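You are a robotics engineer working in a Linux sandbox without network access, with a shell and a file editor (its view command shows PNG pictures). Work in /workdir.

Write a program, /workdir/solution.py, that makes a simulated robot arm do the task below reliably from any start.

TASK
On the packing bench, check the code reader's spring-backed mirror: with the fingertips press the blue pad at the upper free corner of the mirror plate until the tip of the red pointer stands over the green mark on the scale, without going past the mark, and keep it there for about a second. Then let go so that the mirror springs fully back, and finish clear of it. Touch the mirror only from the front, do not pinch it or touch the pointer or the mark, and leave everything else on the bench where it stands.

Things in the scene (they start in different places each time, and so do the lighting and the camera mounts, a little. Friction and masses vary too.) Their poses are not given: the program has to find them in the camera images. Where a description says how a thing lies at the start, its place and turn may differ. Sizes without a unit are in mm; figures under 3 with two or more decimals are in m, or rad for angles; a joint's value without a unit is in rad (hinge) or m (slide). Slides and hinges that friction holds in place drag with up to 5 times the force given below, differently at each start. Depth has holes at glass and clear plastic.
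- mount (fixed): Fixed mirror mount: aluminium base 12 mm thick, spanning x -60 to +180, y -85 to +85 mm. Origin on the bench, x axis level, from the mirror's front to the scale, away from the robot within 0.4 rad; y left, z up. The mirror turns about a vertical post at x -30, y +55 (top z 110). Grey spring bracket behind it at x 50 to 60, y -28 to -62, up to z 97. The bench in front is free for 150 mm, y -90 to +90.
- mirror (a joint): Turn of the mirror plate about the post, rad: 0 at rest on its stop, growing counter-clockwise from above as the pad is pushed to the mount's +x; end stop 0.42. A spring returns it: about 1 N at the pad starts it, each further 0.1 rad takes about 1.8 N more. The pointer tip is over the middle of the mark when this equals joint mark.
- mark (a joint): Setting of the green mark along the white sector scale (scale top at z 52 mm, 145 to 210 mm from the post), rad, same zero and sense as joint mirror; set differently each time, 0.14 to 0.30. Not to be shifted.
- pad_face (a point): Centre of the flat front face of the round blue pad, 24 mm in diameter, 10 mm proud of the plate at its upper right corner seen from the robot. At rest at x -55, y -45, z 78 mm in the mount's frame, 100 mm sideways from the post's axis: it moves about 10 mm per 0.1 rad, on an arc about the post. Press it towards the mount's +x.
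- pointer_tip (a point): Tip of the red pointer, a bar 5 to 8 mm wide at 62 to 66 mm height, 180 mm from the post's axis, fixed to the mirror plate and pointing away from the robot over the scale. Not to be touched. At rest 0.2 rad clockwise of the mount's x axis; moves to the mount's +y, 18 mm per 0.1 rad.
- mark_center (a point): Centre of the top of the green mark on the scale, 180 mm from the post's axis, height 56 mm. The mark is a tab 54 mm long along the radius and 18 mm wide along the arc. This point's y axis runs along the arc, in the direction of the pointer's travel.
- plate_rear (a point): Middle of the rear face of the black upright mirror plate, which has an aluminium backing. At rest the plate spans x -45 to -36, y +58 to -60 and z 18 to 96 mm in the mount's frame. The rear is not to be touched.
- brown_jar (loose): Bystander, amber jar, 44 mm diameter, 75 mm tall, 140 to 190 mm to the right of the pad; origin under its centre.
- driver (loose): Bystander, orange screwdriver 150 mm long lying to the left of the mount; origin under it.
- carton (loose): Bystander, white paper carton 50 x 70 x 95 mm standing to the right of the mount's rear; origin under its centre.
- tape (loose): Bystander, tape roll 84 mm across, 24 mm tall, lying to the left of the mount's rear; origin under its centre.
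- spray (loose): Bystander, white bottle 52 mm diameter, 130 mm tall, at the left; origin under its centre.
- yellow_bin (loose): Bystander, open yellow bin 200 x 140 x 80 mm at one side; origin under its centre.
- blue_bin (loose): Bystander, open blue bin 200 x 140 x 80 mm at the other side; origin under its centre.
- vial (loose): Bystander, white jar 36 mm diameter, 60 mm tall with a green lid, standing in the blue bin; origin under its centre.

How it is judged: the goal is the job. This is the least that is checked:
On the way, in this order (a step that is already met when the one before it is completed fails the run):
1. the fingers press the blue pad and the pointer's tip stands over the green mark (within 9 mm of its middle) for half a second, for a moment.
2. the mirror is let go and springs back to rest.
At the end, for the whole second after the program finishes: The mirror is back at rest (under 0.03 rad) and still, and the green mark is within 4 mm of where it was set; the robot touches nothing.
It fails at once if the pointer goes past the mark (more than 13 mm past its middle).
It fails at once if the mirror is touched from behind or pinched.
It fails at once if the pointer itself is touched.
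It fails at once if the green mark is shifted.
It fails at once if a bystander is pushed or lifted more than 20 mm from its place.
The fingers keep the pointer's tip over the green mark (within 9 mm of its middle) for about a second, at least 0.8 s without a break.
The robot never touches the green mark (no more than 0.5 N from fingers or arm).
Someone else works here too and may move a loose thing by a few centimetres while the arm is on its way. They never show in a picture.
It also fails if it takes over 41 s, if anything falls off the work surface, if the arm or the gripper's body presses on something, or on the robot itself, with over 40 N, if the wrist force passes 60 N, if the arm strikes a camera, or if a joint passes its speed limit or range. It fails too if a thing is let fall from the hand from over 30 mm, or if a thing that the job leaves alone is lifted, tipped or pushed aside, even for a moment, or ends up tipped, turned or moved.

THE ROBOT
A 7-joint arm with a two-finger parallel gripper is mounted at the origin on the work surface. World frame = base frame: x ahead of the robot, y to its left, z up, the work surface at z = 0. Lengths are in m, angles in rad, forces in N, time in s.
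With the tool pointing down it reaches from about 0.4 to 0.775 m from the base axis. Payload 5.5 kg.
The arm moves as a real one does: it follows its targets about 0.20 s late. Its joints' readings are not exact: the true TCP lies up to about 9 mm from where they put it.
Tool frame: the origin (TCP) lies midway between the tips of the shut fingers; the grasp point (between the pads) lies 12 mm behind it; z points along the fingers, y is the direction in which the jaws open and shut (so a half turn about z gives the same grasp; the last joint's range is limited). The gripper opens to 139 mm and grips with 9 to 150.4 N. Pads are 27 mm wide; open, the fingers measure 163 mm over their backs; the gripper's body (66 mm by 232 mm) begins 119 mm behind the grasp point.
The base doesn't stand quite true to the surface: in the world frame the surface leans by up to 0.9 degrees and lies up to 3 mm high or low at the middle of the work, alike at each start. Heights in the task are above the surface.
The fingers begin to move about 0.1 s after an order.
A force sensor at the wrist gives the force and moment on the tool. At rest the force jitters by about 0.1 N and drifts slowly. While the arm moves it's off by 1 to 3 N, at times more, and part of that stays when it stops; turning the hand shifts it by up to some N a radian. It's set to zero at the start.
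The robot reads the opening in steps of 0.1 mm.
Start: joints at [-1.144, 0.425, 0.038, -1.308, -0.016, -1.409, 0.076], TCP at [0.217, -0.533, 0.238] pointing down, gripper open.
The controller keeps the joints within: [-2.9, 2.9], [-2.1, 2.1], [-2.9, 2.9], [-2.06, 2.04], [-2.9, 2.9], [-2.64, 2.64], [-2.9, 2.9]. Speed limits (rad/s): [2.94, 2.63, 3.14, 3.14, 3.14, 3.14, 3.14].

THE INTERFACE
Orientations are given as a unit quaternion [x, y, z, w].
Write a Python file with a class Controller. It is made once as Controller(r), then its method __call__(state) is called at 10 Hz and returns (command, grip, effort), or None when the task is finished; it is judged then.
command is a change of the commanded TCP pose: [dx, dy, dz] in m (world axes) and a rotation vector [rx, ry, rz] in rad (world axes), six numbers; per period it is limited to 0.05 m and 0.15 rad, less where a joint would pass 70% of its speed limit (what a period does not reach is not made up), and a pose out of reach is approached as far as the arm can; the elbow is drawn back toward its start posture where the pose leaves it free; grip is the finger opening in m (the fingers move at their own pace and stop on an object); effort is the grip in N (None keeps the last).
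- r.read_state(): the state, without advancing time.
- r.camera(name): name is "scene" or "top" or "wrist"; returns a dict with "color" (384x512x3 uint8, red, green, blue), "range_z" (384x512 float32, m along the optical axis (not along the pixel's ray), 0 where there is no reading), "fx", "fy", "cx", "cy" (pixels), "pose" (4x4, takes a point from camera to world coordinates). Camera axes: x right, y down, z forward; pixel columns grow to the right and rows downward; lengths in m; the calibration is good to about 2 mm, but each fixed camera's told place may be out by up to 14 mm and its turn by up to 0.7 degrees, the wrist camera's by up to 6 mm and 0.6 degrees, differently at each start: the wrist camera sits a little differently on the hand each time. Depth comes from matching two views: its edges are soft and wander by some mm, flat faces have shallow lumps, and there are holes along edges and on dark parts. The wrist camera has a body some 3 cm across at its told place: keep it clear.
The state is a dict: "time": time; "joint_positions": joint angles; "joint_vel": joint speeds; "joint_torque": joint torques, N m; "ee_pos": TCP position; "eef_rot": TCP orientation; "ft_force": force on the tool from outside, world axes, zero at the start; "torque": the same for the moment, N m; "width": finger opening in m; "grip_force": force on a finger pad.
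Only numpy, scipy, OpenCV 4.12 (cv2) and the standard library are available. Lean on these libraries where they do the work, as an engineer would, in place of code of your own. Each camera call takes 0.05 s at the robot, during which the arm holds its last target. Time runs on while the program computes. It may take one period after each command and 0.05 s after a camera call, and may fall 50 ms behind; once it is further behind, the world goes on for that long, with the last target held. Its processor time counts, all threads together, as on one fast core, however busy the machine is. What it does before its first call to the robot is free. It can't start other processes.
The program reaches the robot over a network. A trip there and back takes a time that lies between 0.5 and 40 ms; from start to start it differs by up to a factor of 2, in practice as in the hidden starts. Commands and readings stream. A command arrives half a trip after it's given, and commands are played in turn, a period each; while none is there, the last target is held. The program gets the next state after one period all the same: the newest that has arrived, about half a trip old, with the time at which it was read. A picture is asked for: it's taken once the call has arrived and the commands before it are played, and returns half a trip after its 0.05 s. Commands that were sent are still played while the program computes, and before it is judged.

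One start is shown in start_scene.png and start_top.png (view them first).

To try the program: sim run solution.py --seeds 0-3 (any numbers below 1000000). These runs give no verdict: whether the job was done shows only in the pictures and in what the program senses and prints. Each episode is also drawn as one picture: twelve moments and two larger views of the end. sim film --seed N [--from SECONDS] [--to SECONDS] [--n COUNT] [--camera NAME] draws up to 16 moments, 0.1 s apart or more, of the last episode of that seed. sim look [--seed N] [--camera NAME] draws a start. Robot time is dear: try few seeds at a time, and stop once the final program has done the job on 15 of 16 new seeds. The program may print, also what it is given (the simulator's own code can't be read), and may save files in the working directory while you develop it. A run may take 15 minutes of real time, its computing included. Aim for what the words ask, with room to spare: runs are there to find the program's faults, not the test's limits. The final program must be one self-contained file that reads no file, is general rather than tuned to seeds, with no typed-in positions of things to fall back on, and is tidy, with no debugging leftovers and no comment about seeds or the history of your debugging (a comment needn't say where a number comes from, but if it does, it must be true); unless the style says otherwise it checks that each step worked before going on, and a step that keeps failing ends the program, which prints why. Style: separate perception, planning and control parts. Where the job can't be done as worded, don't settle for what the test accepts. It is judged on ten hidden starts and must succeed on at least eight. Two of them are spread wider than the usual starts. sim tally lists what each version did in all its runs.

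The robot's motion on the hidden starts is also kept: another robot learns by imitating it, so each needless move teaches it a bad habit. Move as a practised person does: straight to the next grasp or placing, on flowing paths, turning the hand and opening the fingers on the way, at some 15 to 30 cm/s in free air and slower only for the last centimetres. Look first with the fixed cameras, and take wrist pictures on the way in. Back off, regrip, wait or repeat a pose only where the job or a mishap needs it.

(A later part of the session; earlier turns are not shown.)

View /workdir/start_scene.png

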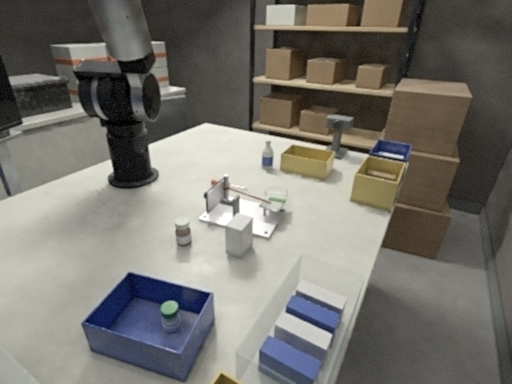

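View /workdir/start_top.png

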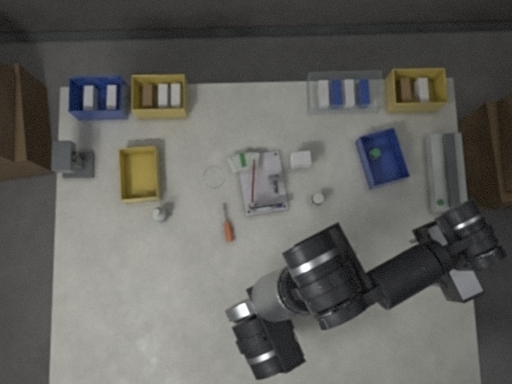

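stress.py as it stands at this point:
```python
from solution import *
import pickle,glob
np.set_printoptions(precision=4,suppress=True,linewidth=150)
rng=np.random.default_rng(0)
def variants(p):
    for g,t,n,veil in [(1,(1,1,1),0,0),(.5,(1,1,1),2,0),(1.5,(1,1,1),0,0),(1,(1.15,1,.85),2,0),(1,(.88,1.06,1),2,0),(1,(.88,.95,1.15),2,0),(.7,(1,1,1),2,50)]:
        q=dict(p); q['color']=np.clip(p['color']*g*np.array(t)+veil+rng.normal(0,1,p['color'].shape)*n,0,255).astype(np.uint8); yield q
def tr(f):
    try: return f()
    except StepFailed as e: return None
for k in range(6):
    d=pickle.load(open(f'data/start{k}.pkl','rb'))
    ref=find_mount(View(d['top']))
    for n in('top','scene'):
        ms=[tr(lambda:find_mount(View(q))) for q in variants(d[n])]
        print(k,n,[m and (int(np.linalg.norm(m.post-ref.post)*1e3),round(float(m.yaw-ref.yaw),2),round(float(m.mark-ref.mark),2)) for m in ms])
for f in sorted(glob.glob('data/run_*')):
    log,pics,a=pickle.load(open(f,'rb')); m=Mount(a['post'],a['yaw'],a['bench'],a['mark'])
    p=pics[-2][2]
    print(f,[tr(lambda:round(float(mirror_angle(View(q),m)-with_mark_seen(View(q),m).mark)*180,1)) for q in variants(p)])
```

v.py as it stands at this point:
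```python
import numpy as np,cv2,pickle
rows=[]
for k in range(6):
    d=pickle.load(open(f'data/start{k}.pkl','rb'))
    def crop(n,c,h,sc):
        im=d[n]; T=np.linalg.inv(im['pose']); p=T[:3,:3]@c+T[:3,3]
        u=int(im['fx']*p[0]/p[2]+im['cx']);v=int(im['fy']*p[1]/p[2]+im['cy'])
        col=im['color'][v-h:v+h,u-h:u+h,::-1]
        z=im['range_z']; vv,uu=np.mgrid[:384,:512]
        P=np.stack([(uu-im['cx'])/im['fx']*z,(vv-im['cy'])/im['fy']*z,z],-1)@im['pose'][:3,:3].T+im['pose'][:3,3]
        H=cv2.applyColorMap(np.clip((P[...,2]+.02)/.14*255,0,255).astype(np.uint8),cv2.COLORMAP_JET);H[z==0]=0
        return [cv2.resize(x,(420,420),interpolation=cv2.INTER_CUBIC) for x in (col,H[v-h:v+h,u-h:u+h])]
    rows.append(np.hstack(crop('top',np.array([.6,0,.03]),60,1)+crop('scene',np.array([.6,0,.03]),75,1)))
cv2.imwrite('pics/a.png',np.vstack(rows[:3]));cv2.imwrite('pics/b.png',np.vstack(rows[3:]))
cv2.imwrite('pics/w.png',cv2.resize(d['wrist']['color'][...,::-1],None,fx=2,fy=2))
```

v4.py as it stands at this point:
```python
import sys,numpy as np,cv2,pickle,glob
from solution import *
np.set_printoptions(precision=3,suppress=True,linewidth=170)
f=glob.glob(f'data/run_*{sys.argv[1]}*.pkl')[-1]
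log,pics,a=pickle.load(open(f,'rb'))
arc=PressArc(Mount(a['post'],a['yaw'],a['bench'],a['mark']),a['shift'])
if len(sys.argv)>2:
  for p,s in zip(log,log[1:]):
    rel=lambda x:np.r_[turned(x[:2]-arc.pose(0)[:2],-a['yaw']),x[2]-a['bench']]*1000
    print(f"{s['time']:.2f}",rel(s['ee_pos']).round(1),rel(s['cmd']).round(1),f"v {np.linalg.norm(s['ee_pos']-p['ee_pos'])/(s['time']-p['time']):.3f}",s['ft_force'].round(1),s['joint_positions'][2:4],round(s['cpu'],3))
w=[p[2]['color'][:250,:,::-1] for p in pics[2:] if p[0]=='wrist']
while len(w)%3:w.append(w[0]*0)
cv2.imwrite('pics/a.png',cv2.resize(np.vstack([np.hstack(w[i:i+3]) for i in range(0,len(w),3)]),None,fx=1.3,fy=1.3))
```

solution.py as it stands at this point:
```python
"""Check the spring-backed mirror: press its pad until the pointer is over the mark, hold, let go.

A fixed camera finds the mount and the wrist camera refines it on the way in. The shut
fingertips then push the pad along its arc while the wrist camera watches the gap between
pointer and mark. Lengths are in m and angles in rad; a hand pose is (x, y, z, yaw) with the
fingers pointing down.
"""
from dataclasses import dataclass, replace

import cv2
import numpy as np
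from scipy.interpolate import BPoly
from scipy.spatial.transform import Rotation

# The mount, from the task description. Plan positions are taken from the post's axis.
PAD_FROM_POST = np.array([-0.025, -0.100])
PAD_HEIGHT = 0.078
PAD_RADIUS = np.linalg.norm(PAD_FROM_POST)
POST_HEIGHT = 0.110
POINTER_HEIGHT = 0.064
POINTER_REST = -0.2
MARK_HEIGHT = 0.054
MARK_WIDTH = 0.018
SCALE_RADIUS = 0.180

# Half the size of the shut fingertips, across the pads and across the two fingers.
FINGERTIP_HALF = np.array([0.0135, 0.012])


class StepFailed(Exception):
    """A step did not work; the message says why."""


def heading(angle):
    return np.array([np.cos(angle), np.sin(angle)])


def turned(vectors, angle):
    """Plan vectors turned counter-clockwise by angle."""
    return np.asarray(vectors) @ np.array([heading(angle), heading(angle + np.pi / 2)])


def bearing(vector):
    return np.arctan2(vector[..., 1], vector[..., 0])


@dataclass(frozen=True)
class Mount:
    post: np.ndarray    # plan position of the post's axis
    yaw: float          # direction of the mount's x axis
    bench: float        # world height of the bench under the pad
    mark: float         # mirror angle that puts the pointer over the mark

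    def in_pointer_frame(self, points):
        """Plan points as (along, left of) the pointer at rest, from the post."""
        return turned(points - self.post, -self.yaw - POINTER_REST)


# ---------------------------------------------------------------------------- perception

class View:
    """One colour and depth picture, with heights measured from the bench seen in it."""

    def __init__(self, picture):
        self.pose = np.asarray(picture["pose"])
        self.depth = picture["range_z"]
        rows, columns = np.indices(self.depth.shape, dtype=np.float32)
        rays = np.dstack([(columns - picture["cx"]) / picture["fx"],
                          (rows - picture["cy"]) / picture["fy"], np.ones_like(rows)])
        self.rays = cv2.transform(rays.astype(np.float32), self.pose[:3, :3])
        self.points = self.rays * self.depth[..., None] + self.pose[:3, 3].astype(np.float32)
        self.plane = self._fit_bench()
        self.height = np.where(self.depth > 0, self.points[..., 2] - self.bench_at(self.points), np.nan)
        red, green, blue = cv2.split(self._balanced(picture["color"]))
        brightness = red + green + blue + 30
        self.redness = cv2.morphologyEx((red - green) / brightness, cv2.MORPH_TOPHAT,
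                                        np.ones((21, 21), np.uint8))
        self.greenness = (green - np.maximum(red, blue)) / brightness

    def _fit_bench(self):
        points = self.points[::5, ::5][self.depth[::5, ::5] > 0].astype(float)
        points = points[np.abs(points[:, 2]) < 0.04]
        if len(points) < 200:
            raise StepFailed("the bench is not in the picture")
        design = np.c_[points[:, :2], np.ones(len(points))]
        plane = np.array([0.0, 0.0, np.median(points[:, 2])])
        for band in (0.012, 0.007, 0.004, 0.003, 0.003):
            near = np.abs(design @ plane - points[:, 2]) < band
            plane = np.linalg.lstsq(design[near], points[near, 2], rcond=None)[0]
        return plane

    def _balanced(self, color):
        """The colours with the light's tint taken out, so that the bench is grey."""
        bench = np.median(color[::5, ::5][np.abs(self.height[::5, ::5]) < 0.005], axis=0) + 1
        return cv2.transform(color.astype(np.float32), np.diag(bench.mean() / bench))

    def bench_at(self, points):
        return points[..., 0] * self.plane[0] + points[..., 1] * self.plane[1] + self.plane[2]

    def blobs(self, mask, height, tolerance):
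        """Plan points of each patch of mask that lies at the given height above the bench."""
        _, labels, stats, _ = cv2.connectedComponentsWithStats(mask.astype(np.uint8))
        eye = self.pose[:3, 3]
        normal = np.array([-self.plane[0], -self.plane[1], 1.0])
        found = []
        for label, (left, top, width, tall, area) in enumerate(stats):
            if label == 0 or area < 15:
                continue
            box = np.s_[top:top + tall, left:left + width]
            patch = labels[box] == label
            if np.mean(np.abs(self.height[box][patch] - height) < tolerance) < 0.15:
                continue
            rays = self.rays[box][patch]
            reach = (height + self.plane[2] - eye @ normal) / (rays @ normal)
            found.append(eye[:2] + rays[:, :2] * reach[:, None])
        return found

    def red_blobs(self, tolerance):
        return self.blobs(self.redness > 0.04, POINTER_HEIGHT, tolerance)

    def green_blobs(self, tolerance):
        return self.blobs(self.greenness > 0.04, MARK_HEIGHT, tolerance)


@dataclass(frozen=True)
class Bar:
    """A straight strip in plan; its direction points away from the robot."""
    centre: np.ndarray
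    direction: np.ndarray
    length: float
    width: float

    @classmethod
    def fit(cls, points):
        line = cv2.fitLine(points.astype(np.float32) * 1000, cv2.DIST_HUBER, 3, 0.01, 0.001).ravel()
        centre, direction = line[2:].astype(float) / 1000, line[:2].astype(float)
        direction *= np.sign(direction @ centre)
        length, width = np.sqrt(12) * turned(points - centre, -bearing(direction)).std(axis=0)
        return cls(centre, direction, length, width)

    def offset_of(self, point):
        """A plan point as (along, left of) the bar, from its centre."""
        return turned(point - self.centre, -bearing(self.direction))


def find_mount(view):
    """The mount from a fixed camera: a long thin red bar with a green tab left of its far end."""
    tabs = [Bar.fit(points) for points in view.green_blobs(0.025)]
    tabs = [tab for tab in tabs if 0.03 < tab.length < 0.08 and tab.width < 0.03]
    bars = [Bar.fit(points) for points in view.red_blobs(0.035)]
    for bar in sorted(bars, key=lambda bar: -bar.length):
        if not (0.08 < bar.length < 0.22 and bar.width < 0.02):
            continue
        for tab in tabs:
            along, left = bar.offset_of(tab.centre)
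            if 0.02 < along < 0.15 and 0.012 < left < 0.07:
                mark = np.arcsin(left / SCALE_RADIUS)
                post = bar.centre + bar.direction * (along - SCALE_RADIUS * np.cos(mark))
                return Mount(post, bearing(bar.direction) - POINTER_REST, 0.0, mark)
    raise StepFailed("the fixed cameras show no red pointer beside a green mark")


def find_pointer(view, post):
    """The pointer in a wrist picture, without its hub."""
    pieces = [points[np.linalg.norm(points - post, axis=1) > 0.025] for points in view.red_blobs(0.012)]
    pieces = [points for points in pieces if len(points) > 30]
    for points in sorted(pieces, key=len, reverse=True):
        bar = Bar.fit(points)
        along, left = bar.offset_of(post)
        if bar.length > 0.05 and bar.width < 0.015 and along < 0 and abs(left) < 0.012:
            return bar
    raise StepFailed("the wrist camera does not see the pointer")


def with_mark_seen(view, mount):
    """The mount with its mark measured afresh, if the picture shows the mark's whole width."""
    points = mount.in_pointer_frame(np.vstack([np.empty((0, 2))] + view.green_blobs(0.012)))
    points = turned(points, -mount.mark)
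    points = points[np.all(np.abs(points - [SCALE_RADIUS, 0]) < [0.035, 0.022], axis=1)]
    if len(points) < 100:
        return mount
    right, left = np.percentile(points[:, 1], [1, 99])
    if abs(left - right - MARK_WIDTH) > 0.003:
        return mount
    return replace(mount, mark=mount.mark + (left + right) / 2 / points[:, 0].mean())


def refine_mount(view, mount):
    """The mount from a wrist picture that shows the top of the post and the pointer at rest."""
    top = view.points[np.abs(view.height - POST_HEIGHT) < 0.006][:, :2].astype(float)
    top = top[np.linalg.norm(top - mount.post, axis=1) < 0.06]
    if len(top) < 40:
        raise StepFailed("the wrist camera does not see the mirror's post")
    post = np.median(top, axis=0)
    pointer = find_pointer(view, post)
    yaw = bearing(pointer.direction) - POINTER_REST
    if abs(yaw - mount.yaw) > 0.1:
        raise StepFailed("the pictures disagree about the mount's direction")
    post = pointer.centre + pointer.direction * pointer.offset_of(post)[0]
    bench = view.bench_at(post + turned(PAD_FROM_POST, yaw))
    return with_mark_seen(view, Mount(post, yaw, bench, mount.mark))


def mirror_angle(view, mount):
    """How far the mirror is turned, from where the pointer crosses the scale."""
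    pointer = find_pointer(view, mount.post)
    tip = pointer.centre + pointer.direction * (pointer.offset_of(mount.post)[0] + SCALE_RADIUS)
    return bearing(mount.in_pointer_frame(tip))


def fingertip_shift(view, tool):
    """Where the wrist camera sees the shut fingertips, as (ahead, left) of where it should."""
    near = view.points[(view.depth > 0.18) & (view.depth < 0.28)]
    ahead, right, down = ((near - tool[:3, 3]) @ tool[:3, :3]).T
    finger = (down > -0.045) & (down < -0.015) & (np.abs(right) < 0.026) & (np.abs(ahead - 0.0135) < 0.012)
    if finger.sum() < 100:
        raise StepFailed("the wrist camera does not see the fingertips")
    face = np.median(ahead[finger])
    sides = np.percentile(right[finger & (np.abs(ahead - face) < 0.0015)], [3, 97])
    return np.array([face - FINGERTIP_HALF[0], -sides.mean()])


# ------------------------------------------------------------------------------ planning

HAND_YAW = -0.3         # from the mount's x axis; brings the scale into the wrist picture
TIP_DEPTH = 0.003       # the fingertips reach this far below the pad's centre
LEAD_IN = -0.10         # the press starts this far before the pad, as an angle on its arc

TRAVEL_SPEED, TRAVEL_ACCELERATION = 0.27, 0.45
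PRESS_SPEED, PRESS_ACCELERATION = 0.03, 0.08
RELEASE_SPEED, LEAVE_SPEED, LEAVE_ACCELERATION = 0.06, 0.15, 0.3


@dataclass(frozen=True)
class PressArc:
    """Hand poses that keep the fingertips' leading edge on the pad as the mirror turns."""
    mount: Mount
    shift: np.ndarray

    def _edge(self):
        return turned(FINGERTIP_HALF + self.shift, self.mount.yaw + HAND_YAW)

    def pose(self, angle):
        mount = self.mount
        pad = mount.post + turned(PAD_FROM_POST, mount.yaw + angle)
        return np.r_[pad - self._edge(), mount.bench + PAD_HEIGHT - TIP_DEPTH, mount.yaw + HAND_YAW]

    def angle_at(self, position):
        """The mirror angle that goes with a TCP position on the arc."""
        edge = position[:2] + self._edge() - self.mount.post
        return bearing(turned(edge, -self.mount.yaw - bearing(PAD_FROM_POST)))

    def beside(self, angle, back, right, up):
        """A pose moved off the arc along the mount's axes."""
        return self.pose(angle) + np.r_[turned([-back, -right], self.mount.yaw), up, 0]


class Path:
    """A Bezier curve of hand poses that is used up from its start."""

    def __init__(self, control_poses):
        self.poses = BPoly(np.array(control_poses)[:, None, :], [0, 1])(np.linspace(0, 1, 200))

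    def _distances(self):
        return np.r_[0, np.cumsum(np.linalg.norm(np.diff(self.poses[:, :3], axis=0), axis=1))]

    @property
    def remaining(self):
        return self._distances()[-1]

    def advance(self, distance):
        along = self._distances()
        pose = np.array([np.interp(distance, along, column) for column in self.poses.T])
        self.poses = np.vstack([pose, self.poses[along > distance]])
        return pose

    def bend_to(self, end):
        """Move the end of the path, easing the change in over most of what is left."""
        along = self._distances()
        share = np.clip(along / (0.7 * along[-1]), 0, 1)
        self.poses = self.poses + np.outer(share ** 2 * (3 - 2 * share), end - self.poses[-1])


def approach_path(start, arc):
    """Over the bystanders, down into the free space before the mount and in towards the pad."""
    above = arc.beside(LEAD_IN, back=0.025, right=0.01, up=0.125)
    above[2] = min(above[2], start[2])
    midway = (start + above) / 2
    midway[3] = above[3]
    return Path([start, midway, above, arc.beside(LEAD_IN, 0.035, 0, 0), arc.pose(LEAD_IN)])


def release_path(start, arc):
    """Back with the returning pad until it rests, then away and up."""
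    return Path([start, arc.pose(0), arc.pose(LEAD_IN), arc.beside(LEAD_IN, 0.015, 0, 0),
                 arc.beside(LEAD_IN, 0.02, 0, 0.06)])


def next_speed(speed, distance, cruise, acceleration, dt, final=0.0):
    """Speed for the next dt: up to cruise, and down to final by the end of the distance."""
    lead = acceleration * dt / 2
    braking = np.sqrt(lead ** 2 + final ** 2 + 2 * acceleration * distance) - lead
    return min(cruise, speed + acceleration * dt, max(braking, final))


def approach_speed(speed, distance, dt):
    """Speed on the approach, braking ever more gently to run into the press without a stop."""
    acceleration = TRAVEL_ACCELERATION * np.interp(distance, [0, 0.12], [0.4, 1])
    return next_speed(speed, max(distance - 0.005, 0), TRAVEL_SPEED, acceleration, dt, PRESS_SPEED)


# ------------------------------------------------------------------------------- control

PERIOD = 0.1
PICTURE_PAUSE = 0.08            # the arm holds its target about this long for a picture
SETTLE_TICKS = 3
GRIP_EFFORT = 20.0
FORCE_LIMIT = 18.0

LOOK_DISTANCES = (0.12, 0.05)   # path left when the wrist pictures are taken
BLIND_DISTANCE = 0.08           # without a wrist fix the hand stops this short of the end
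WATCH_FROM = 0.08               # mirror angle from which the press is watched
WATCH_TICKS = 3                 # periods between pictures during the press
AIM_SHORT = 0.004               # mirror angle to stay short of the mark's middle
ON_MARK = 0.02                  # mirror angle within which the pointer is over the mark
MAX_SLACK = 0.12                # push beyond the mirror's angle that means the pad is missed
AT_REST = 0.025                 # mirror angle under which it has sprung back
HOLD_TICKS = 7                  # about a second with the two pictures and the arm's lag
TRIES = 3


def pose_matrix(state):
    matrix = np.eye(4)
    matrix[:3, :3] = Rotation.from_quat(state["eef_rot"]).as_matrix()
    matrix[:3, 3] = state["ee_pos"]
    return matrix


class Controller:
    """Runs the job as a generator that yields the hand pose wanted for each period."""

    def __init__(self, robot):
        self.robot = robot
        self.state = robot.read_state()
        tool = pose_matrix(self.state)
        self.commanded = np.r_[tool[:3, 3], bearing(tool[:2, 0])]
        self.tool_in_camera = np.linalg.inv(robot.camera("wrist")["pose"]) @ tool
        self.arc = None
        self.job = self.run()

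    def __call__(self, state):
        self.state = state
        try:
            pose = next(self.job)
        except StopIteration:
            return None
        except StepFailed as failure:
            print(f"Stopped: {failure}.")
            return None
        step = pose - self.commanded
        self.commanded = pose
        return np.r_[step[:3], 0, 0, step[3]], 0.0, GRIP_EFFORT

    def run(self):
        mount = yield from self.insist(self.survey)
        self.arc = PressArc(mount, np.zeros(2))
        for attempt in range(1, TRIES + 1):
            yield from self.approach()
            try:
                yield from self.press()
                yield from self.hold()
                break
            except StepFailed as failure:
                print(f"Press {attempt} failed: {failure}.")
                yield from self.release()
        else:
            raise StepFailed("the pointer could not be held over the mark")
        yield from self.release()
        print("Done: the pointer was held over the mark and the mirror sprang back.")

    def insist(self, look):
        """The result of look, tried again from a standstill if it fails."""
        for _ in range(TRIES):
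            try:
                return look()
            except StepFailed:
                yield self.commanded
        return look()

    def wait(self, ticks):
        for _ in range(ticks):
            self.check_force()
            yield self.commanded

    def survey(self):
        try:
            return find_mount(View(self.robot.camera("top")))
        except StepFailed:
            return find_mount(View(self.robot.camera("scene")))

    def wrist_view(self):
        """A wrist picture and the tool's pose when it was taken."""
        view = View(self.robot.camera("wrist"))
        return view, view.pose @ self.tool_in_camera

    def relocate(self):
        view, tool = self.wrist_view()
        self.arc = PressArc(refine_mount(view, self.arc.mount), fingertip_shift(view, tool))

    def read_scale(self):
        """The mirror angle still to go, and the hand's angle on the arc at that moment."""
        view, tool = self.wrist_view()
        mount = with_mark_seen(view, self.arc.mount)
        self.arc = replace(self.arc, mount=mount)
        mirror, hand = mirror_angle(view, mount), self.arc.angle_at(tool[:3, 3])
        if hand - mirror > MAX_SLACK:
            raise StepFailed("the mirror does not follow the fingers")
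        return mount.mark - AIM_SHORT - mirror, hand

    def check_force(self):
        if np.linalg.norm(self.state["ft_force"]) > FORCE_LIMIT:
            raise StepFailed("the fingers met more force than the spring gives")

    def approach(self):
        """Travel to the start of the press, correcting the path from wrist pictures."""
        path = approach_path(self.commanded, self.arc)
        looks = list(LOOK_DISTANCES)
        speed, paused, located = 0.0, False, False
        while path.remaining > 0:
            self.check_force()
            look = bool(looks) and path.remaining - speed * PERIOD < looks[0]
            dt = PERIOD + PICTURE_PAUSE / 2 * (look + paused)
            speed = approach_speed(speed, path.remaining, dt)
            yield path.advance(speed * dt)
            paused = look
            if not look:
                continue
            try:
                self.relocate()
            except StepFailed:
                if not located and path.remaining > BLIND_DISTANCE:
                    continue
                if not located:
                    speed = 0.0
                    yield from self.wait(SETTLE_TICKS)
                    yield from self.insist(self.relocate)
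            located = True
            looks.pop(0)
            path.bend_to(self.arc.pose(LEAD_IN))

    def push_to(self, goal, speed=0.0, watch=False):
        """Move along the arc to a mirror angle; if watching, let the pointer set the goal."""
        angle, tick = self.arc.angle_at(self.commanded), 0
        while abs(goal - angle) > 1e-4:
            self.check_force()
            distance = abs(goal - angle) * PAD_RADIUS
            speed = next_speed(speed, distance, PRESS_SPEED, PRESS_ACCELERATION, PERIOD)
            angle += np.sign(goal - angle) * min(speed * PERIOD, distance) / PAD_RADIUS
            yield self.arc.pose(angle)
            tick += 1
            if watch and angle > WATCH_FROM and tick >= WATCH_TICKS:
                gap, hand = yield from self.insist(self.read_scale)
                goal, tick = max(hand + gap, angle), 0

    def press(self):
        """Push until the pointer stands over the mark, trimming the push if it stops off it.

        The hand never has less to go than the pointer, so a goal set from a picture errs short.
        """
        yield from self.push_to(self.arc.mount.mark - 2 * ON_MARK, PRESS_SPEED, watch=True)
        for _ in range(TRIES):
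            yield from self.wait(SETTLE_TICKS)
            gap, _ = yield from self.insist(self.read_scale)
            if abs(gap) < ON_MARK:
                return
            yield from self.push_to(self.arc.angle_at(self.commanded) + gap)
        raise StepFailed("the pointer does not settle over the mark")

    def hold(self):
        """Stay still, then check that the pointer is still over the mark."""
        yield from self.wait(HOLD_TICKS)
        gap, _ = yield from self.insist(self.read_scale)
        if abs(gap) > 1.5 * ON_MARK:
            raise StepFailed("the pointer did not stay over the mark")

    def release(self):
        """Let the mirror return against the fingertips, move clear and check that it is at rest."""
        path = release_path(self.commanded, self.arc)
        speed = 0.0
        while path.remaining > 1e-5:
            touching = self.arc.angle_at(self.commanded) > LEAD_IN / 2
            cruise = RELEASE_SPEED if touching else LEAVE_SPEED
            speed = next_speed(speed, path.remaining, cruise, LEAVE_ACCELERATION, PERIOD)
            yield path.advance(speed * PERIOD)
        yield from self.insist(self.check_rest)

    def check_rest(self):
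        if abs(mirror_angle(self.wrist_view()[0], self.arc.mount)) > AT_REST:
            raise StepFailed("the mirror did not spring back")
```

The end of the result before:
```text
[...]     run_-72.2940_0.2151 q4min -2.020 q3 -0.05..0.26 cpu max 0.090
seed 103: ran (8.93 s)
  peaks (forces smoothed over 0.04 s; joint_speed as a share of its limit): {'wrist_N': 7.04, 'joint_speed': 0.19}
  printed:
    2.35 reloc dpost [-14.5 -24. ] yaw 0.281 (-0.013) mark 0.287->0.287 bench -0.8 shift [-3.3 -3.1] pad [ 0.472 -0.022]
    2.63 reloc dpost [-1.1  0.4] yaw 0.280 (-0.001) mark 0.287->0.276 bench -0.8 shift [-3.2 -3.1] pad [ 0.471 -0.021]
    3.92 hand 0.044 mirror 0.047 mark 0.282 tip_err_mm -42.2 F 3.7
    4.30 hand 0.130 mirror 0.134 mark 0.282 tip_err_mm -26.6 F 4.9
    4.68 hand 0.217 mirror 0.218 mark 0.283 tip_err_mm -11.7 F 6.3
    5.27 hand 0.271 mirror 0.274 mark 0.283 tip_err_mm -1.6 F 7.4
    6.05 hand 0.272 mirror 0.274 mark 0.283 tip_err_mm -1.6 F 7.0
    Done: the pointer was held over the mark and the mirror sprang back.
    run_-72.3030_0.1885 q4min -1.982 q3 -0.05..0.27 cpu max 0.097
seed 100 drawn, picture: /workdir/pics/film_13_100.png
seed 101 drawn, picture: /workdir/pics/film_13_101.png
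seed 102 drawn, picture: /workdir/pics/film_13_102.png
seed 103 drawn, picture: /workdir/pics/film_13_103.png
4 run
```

```bash
cd /workdir; python3 - <<'E'
s=open('solution.py').read()
def rep(a,b):
    global s
    assert s.count(a)==1,a
    s=s.replace(a,b)
rep('''        self.redness = cv2.morphologyEx((red - green) / brightness, cv2.MORPH_TOPHAT,
                                        np.ones((21, 21), np.uint8))
''','''        self.redness = (red - np.maximum(green, blue)) / brightness
''')
rep('''        return cv2.transform(color.astype(np.float32), np.diag(bench.mean() / bench))''','''        smooth = cv2.GaussianBlur(color.astype(np.float32), (3, 3), 0.6)
        return cv2.transform(smooth, np.diag(bench.mean() / bench))''')
rep('"""The colours with the light','"""The colours, smoothed and with the light')
rep("self.redness > 0.04","self.redness > 0.03")
rep("self.greenness > 0.04","self.greenness > 0.03")
open('solution.py','w').write(s)
E
python3 stress.py; python3 v4.py 0.1979 1 | sed -n 18,42p
cat > v5.py <<'E'
from solution import *
import pickle
o=[]
for k in range(6):
    d=pickle.load(open(f'data/start{k}.pkl','rb')); r=[]
    for n,sl in (('top',np.s_[120:260,170:330]),('scene',np.s_[130:270,170:330])):
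        v=View(d[n]); r.append(np.clip(np.dstack([(v.redness>.03)*.1+(v.greenness>.03)*.1,v.greenness,v.redness])[sl]*2000,0,255).astype(np.uint8))
        if n=='scene': print(k,[(round(b.length,3),round(b.width,3)) for b in map(Bar.fit,v.red_blobs(.035)) if b.length<.3 and np.linalg.norm(b.centre)<.8],[(round(b.length,3),round(b.width,3)) for b in map(Bar.fit,v.green_blobs(.025)) if np.linalg.norm(b.centre)<.8])
    o.append(np.vstack(r))
cv2.imwrite('pics/b.png',cv2.resize(np.hstack(o),None,fx=2,fy=2,interpolation=0))
E
python3 v5.py
```

View /workdir/pics/b.png

View /workdir/pics/a.png

```text
0 top [(0, 0.0, 0.0), None, (0, -0.0, 0.0), (0, -0.01, 0.0), (1, -0.01, 0.01), (0, -0.0, -0.01), None]
0 scene [None, None, None, None, None, None, None]
1 top [(0, 0.0, 0.0), (0, -0.01, 0.01), (0, -0.0, 0.0), (0, -0.0, 0.0), (1, 0.01, 0.0), (0, -0.0, 0.0), None]
1 scene [None, None, None, None, None, None, None]
2 top [(0, 0.0, 0.0), (1, -0.01, 0.0), (0, 0.0, -0.0), (0, 0.0, -0.0), (0, -0.0, 0.0), (0, -0.0, 0.0), None]
2 scene [None, None, None, None, None, None, None]
3 top [(0, 0.0, 0.0), (1, -0.01, 0.0), (0, -0.0, 0.0), (0, -0.01, 0.01), (0, -0.01, 0.0), (0, -0.0, 0.0), None]
3 scene [None, None, None, None, None, None, None]
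4 top [(0, 0.0, 0.0), None, (0, 0.0, 0.0), None, (0, 0.0, 0.0), (0, 0.0, 0.0), None]
4 scene [None, None, None, None, None, None, None]
5 top [(0, 0.0, 0.0), (2, -0.0, 0.01), (0, -0.0, 0.0), (0, 0.0, -0.01), (0, -0.01, 0.0), (1, 0.0, -0.0), None]
5 scene [None, None, None, None, None, None, None]
data/run_-72.2912_0.1985.pkl [-0.5, -0.6, -0.3, -0.5, -0.5, -0.4, -0.5]
data/run_-72.2933_0.2102.pkl [-0.8, -0.8, -0.9, -0.7, -0.7, -0.8, -0.7]
data/run_-72.2940_0.2151.pkl [-1.5, -1.4, -1.1, -1.5, -1.5, -1.5, -1.5]
data/run_-72.2991_0.1979.pkl [-0.9, -1.0, -0.9, -0.9, -0.9, -1.0, -1.0]
data/run_-72.3010_0.1876.pkl [-1.7, -1.7, -1.6, -1.7, -1.6, -1.7, -1.7]
data/run_-72.3030_0.1885.pkl [-1.6, -1.5, -1.5, -1.6, -1.6, -1.6, -1.6]
1.97 [  13.6 -324.9  207.6] [   0.2 -235.8  189.9] v 0.269 [1.6 1.2 0. ] [ 0.115 -1.964] 0.0
2.07 [  10.1 -298.7  203.3] [  -3.4 -209.8  183.5] v 0.268 [1.6 0.3 1.2] [ 0.13  -1.992] 0.0
2.17 [   6.5 -272.7  198.6] [  -6.9 -184.1  176.3] v 0.267 [ 0.6  0.2 -0.1] [ 0.139 -2.015] 0.0
2.27 [   3.2 -246.3  193.4] [ -10.3 -158.6  168.1] v 0.271 [ 0.5  0.1 -0.2] [ 0.133 -2.032] 0.0
2.37 [  -0.1 -219.7  188. ] [ -13.5 -133.5  158.7] v 0.273 [-0.8  1.1  1. ] [ 0.107 -2.041] 0.0
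2.47 [  -3.6 -193.6  181.2] [-17.4 -99.5 142.7] v 0.273 [0.5 0.4 0.1] [ 0.068 -2.046] 0.0
2.57 [  -7.3 -167.5  173. ] [-22.1 -64.8 128.5] v 0.276 [ 1.2  1.4 -0.3] [ 0.029 -2.047] 0.074
2.76 [ -14.8 -117.2  152.4] [-25.4 -40.7 119. ] v 0.286 [ 1.   3.1 -1.1] [-0.03  -2.047] 0.0
2.86 [-18.2 -99.3 143.7] [-27.6 -16.2 106.3] v 0.202 [-0.6 -1.3  0.4] [-0.041 -2.047] 0.0
2.96 [-19.9 -76.  134.9] [-25.9  -3.8  92.3] v 0.250 [-0.   0.2  0.2] [-0.039 -2.044] 0.08
3.15 [-26.6 -31.  114.6] [-22.8  -0.1  84.2] v 0.260 [2.2 2.9 1.1] [-0.013 -2.033] 0.0
3.25 [-27.9 -19.2 107. ] [-19.    1.9  78.9] v 0.141 [1.6 1.3 0.7] [-0.006 -2.031] 0.0
3.35 [-25.5  -9.3  98.6] [-15.3   2.7  76.3] v 0.132 [ 1.8  2.3 -0.2] [-0.002 -2.027] 0.0
3.45 [-23.5  -3.5  89. ] [-12.5   2.9  75.3] v 0.114 [ 1.5  0.6 -0.5] [-0.002 -2.024] 0.0
3.55 [-20.5  -0.5  81.8] [-9.9  3.  75. ] v 0.084 [ 1.4  0.9 -0.3] [-0.004 -2.02 ] 0.001
3.65 [-16.9   0.9  77.9] [-7.  2. 75.] v 0.055 [1.1 0.2 0.3] [-0.009 -2.014] 0.0
3.75 [-13.5   1.8  76.4] [-4.2  1.1 75. ] v 0.038 [ 0.9  0.9 -0.1] [-0.014 -2.007] 0.0
3.85 [-10.6   2.4  75.9] [-1.3  0.3 75. ] v 0.030 [0.9 0.7 0.2] [-0.019 -2.001] 0.0
3.95 [-7.8  2.6 75.7] [ 1.6 -0.4 75. ] v 0.028 [0.9 0.8 0.1] [-0.024 -1.995] 0.0
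4.05 [-4.8  2.5 75.5] [ 4.6 -1.  75. ] v 0.030 [1.6 1.1 0.1] [-0.029 -1.989] 0.0
4.15 [-2.2  1.5 75.3] [ 7.5 -1.6 75. ] v 0.028 [-0.   2.4  1. ] [-0.034 -1.983] 0.0
4.25 [ 0.4  0.5 75.1] [10.5 -2.1 75. ] v 0.028 [-0.2  2.4  0.9] [-0.039 -1.977] 0.0
4.35 [ 3.3 -0.3 75.1] [13.5 -2.4 75. ] v 0.030 [-0.4  3.3  1. ] [-0.043 -1.971] 0.07
4.54 [ 8.5 -1.7 74.9] [16.5 -2.7 75. ] v 0.028 [-0.9  3.   1.1] [-0.05 -1.96] 0.0
4.64 [10.1 -2.1 74.9] [19.4 -2.9 75. ] v 0.016 [-1.7  3.5 -0.1] [-0.052 -1.956] 0.0
0 [(np.float64(0.039), np.float64(0.022)), (np.float64(0.176), np.float64(0.024))] [(np.float64(0.042), np.float64(0.023)), (np.float64(0.036), np.float64(0.026))]
1 [(np.float64(0.192), np.float64(0.088))] [(np.float64(0.028), np.float64(0.018))]
2 [(np.float64(0.171), np.float64(0.048)), (np.float64(0.2), np.float64(0.146))] [(np.float64(0.05), np.float64(0.023))]
3 [(np.float64(0.063), np.float64(0.011))] [(np.float64(0.032), np.float64(0.023)), (np.float64(0.027), np.float64(0.01))]
4 [(np.float64(0.094), np.float64(0.05))] [(np.float64(0.032), np.float64(0.025))]
5 [(np.float64(0.169), np.float64(0.055))] [(np.float64(0.049), np.float64(0.023)), (np.float64(0.026), np.float64(0.009))]
```

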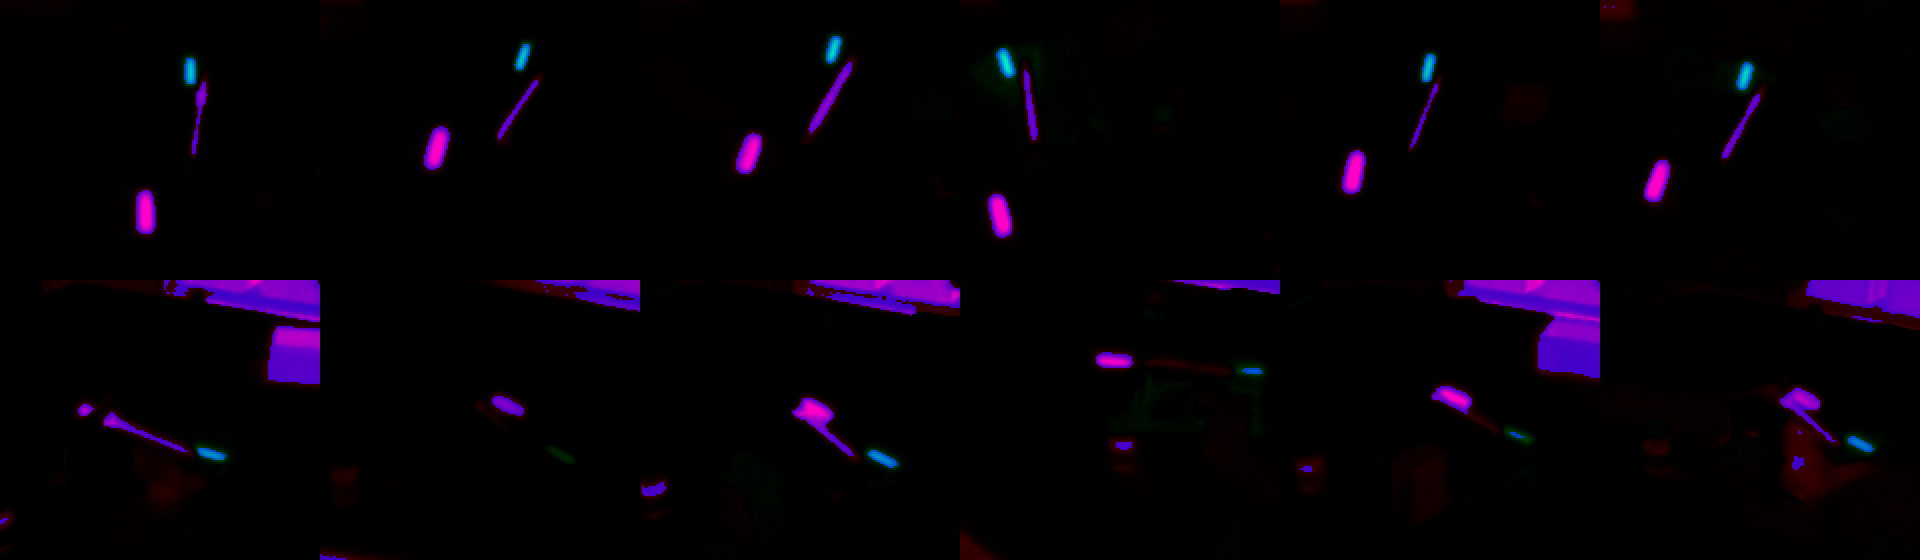

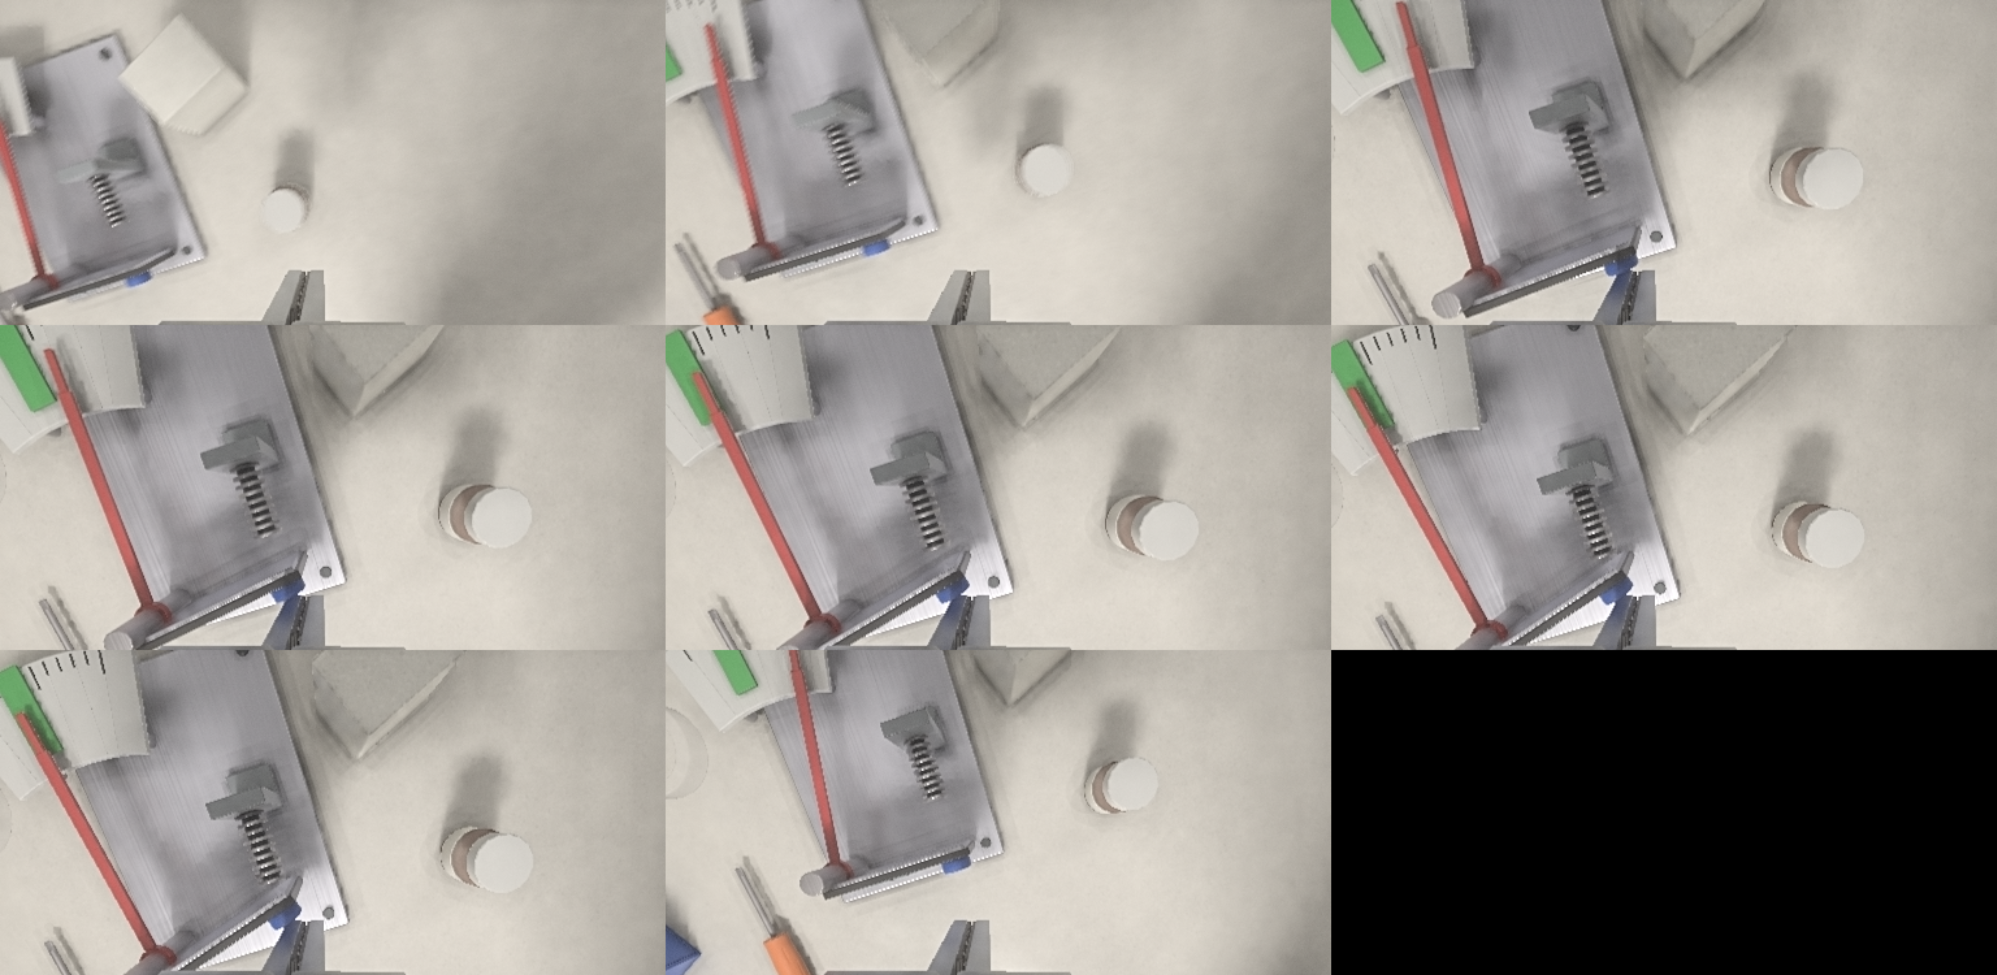

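```bash
cd /workdir; python3 - <<'E'
s=open('solution.py').read()
def rep(a,b):
    global s
    assert s.count(a)==1,a
    s=s.replace(a,b)
a=s.index("def find_mount(view):"); b=s.index("def find_pointer(")
s=s[:a]+'''def mount_heights(x, y):
    """Height of the mount at rest over plan points given from the post along the mount's axes."""
    radius, angle = np.hypot(x, y), np.arctan2(y, x) - POINTER_REST
    height = np.zeros(x.shape, np.float32)
    for (x_min, x_max, y_min, y_max), top in MOUNT_BOXES:
        height[(x > x_min) & (x < x_max) & (y > y_min) & (y < y_max)] = top
    height[(radius > 0.145) & (radius < 0.210) & (angle > -0.05) & (angle < 0.47)] = 0.052
    height[(radius < SCALE_RADIUS) & (np.abs(angle * radius) < 0.004)] = POINTER_HEIGHT
    height[radius < 0.01] = POST_HEIGHT
    return height


def find_mount(view):
    """The mount from a fixed camera, by matching its height profile over the reachable bench."""
    cell, corner, size = 0.005, np.array([0.15, -0.6]), (170, 240)
    solid = (view.height > -0.02) & (view.height < 0.15)
    cells = np.rint((view.points[solid][:, :2] - corner) / cell).astype(int)
    inside = np.all((cells >= 0) & (cells < size), axis=1)
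    relief = np.zeros(size, np.float32)
    np.maximum.at(relief, tuple(cells[inside].T), view.height[solid][inside])
    relief = cv2.GaussianBlur(relief, (0, 0), 1)

    window = np.moveaxis(np.mgrid[-18:47, -32:23], 0, -1) * cell
    matches = []
    for yaw in np.arange(-0.75, 0.76, 0.05):
        model = cv2.GaussianBlur(mount_heights(*np.moveaxis(turned(window, -yaw), -1, 0)), (0, 0), 1)
        _, score, _, (column, row) = cv2.minMaxLoc(cv2.matchTemplate(relief, model, cv2.TM_CCOEFF_NORMED))
        matches.append((score, yaw, corner + np.array([row, column]) * cell - window[0, 0]))
    score, yaw, post = max(matches, key=lambda match: match[0])
    print('score',round(score,2),end=' ')
    if score < 0.5:
        raise StepFailed("the fixed cameras do not show the mirror mount")
    return Mount(post, yaw)


'''+s[b:]
rep('''SCALE_RADIUS = 0.180
''','''MARK_RANGE = (0.14, 0.30)
SCALE_RADIUS = 0.180
MOUNT_BOXES = (((-0.030, 0.210, -0.140, 0.030), 0.012),     # base: x and y spans, top
               ((-0.015, -0.006, -0.115, 0.003), 0.096),    # mirror plate
               ((0.080, 0.090, -0.117, -0.083), 0.097))     # spring bracket
''')
open('solution.py','w').write(s)
s=s.replace("    bench: float  ","    bench: float = 0.0 ").replace("    mark: float  ","    mark: float = 0.0 ")
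open('solution.py','w').write(s)
E
cat > t.py <<'E'
from solution import *
import pickle,glob,time
np.set_printoptions(precision=3,suppress=True,linewidth=150)
cv2.setNumThreads(1)
for k in range(6):
    d=pickle.load(open(f'data/start{k}.pkl','rb'))
    for n in('top','scene'):
        t=time.process_time()
        try: m=find_mount(View(d[n])); print(k,n,m.post,round(m.yaw,2),round(time.process_time()-t,3))
        except StepFailed as e: print(e)
for f in sorted(glob.glob('data/run_*')):
    log,pics,a=pickle.load(open(f,'rb')); m=find_mount(View(pics[1][2])); print(m.post-a['post'],round(m.yaw-a['yaw'],3))
E
python3 t.py
```

```text
score 0.88 0 top [ 0.445 -0.03 ] 0.05 0.14
score 0.84 0 scene [ 0.445 -0.015] 0.05 0.119
score 0.89 1 top [0.505 0.02 ] -0.4 0.126
score 0.88 1 scene [0.505 0.015] -0.4 0.133
score 0.89 2 top [0.515 0.06 ] -0.3 0.13
score 0.88 2 scene [0.505 0.06 ] -0.35 0.129
score 0.69 3 top [0.485 0.215] 0.3 0.132
score 0.62 3 scene [ 0.56 -0.05] 0.55 0.134
score 0.89 4 top [0.47  0.095] -0.15 0.128
score 0.84 4 scene [0.475 0.09 ] -0.2 0.128
score 0.9 5 top [0.475 0.115] -0.35 0.13
score 0.87 5 scene [0.485 0.11 ] -0.35 0.135
score 0.88 [ 0.004 -0.012] -0.024
score 0.88 [-0.003 -0.014] -0.011
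score 0.87 [0.012 0.005] 0.014
score 0.9 [-0.004 -0.028] -0.022
score 0.89 [ 0.003 -0.006] -0.01
score 0.73 [0.012 0.035] -0.08
```

```bash
cd /workdir; python3 - <<'E'
s=open('solution.py').read()
def rep(a,b):
    global s
    assert s.count(a)==1,a
    s=s.replace(a,b)
a=s.index("def find_mount(view):"); b=s.index("def find_pointer(")
s=s[:a]+'''def find_mount(view):
    """The mount from a fixed camera, by matching its height profile over the reachable bench."""
    cell, middle, half = 0.005, np.array([0.6, 0.0]), np.array([80, 110])
    solid = (view.height > -0.02) & (view.height < 0.15)
    cells = np.rint((view.points[solid][:, :2] - middle) / cell).astype(int) + half
    inside = np.all((cells >= 0) & (cells < 2 * half), axis=1)
    relief = np.zeros(2 * half, np.float32)
    np.maximum.at(relief, tuple(cells[inside].T), view.height[solid][inside].astype(np.float32))
    relief = cv2.GaussianBlur(relief, (0, 0), 1)

    x, y = np.mgrid[-0.06:0.22:cell, -0.14:0.07:cell]
    model = cv2.GaussianBlur(mount_heights(x, y), (0, 0), 1)
    matches = []
    for yaw in np.arange(-0.72, 0.73, 0.04):
        turn = cv2.getRotationMatrix2D((float(half[1]), float(half[0])), -np.degrees(yaw), 1)
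        squared_up = cv2.warpAffine(relief, turn, relief.shape[::-1])
        _, score, _, (column, row) = cv2.minMaxLoc(cv2.matchTemplate(squared_up, model, cv2.TM_CCOEFF_NORMED))
        post = ([row, column] - half) * cell - [x[0, 0], y[0, 0]]
        matches.append((score, yaw, middle + turned(post, yaw)))
    score, yaw, post = max(matches, key=lambda match: match[0])
    print('score',round(score,2),end=' ')
    if score < 0.72:
        raise StepFailed("the fixed cameras do not show the mirror mount")
    return Mount(post, yaw)


'''+s[b:]
a=s.index("    post: np.ndarray "); b=s.index("    def in_pointer_frame")
s=s[:a]+'''    post: np.ndarray            # plan position of the post's axis
    yaw: float                  # direction of the mount's x axis
    bench: float = 0.0          # world height of the bench under the pad
    mark: float = np.nan        # mirror angle that puts the pointer over the mark, once seen

'''+s[b:]
a=s.index("    def blobs(self"); b=s.index("@dataclass(frozen=True)\nclass Bar")
blk=s[a:b]
blk=blk[:blk.index("    def red_blobs")].rstrip()+"\n\n\n"
blk=blk.replace("mask, height, tolerance","tint, height").replace("patch of mask that","patch of a tint that").replace("< tolerance","< 0.012").replace("mask.astype(np.uint8)","(tint > MIN_TINT).astype(np.uint8)")
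s=s[:a]+blk+s[b:]
rep('''class View:''','''MIN_TINT = 0.04     # share of a pixel's brightness by which one colour must lead


class View:''')
rep('''    pieces = [points[np.linalg.norm(points - post, axis=1) > 0.025] for points in view.red_blobs(0.012)]
''','''    pieces = [points[np.linalg.norm(points - post, axis=1) > 0.025]
              for points in view.blobs(view.redness, POINTER_HEIGHT)]
''')
a=s.index("    points = mount.in_pointer_frame(np.vstack"); b=s.index("def refine_mount")
s=s[:a]+'''    points = np.vstack([np.empty((0, 2))] + view.blobs(view.greenness, MARK_HEIGHT))
    points = mount.in_pointer_frame(points)
    points = points[(np.abs(np.linalg.norm(points, axis=1) - SCALE_RADIUS) < 0.035)
                    & (np.abs(bearing(points) - np.mean(MARK_RANGE)) < 0.2)]
    if len(points) < 100:
        return mount
    rough = bearing(points.mean(axis=0))
    along, across = turned(points, -rough).T
    right, left = np.percentile(across, [1, 99])
    if abs(left - right - MARK_WIDTH) > 0.003:
        return mount
    return replace(mount, mark=rough + (left + right) / 2 / along.mean())


'''+s[b:]
rep("abs(yaw - mount.yaw) > 0.1:","abs(yaw - mount.yaw) > 0.15:")
rep('''        mirror, hand = mirror_angle''','''        if np.isnan(mount.mark):
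            raise StepFailed("the wrist camera does not see the green mark")
        mirror, hand = mirror_angle''')
rep("self.push_to(self.arc.mount.mark - 2 * ON_MARK, PRESS_SPEED, watch=True)","self.push_to(MARK_RANGE[0], PRESS_SPEED, watch=True)")
rep('''Rotation

# The mount''','''Rotation

cv2.setNumThreads(1)

# The mount''')
open('solution.py','w').write(s)
E
python3 t.py
```

```text
score 0.85 0 top [ 0.443 -0.038] 0.08 0.143
score 0.8 0 scene [ 0.446 -0.022] 0.08 0.118
score 0.91 1 top [ 0.104 -0.113] -0.68 0.128
score 0.82 1 scene [0.504 0.015] -0.36 0.124
score 0.84 2 top [0.515 0.06 ] -0.32 0.118
score 0.85 2 scene [0.503 0.058] -0.32 0.117
score 0.86 3 top [0.484 0.208] 0.36 0.119
score 0.75 3 scene [0.5   0.181] 0.36 0.118
score 0.89 4 top [ 0.093 -0.128] -0.64 0.118
score 0.78 4 scene [0.473 0.091] -0.16 0.117
score 0.85 5 top [0.478 0.115] -0.36 0.117
score 0.8 5 scene [0.483 0.107] -0.32 0.119
score 0.86 [ 0.004 -0.014] 0.006
score 0.85 [-0.006 -0.021] 0.019
score 0.97 [-0.421 -0.254] -0.476
score 0.84 [-0.006 -0.03 ] 0.018
score 0.91 [-0.398 -0.139] -0.29
score 0.88 [0.011 0.023] -0.0
```

```bash
cd /workdir; python3 - <<'E'
s=open('solution.py').read()
def rep(a,b):
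    global s
    assert s.count(a)==1,a
    s=s.replace(a,b)
rep("_, score, _, (column, row) = cv2.minMaxLoc(cv2.matchTemplate(squared_up, model, cv2.TM_CCOEFF_NORMED))","misfit, _, (column, row), _ = cv2.minMaxLoc(cv2.matchTemplate(squared_up, model, cv2.TM_SQDIFF))")
rep("matches.append((score, yaw,","matches.append((misfit / np.sum(model ** 2), yaw,")
rep("score, yaw, post = max(","misfit, yaw, post = min(")
rep("round(score,2)","round(misfit,2)")
rep("if score < 0.72:","if misfit > 0.45:")
open('solution.py','w').write(s)
E
cat >> t.py <<'E'
print('mount hidden:')
for k in range(6):
    d=pickle.load(open(f'data/start{k}.pkl','rb'))
    for n in('top','scene'):
        v=View(d[n]); m=find_mount(v); q=turned(v.points[...,:2]-m.post,-m.yaw); v.height[(q[...,0]>-.05)&(q[...,0]<.23)&(abs(q[...,1]+.03)<.12)]=0
        try: print(find_mount(v))
        except StepFailed as e: print(e)
E
python3 t.py
```

```text
score 0.25 0 top [ 0.443 -0.038] 0.08 0.14
score 0.25 0 scene [ 0.446 -0.022] 0.08 0.123
score 0.25 1 top [0.505 0.019] -0.4 0.128
score 0.24 1 scene [0.504 0.015] -0.36 0.129
score 0.26 2 top [0.515 0.06 ] -0.32 0.12
score 0.19 2 scene [0.503 0.058] -0.32 0.119
score 0.23 3 top [0.484 0.208] 0.36 0.122
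score 0.25 3 scene [0.5   0.181] 0.36 0.127
score 0.23 4 top [0.47  0.091] -0.12 0.123
score 0.25 4 scene [0.473 0.091] -0.16 0.121
score 0.23 5 top [0.478 0.115] -0.36 0.12
score 0.22 5 scene [0.483 0.107] -0.32 0.126
score 0.26 [ 0.004 -0.014] 0.006
score 0.25 [-0.006 -0.021] 0.019
score 0.27 [0.008 0.005] 0.044
score 0.23 [-0.006 -0.03 ] 0.018
score 0.25 [ 0.003 -0.007] -0.01
score 0.18 [0.011 0.023] -0.0
mount hidden:
score 0.25 score 0.52 the fixed cameras do not show the mirror mount
score 0.25 score 0.64 the fixed cameras do not show the mirror mount
score 0.25 score 0.55 the fixed cameras do not show the mirror mount
score 0.24 score 0.6 the fixed cameras do not show the mirror mount
score 0.26 score 0.53 the fixed cameras do not show the mirror mount
score 0.19 score 0.54 the fixed cameras do not show the mirror mount
score 0.23 score 0.51 the fixed cameras do not show the mirror mount
score 0.25 score 0.54 the fixed cameras do not show the mirror mount
score 0.23 score 0.47 the fixed cameras do not show the mirror mount
score 0.25 score 0.58 the fixed cameras do not show the mirror mount
score 0.23 score 0.51 the fixed cameras do not show the mirror mount
score 0.22 score 0.52 the fixed cameras do not show the mirror mount
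```

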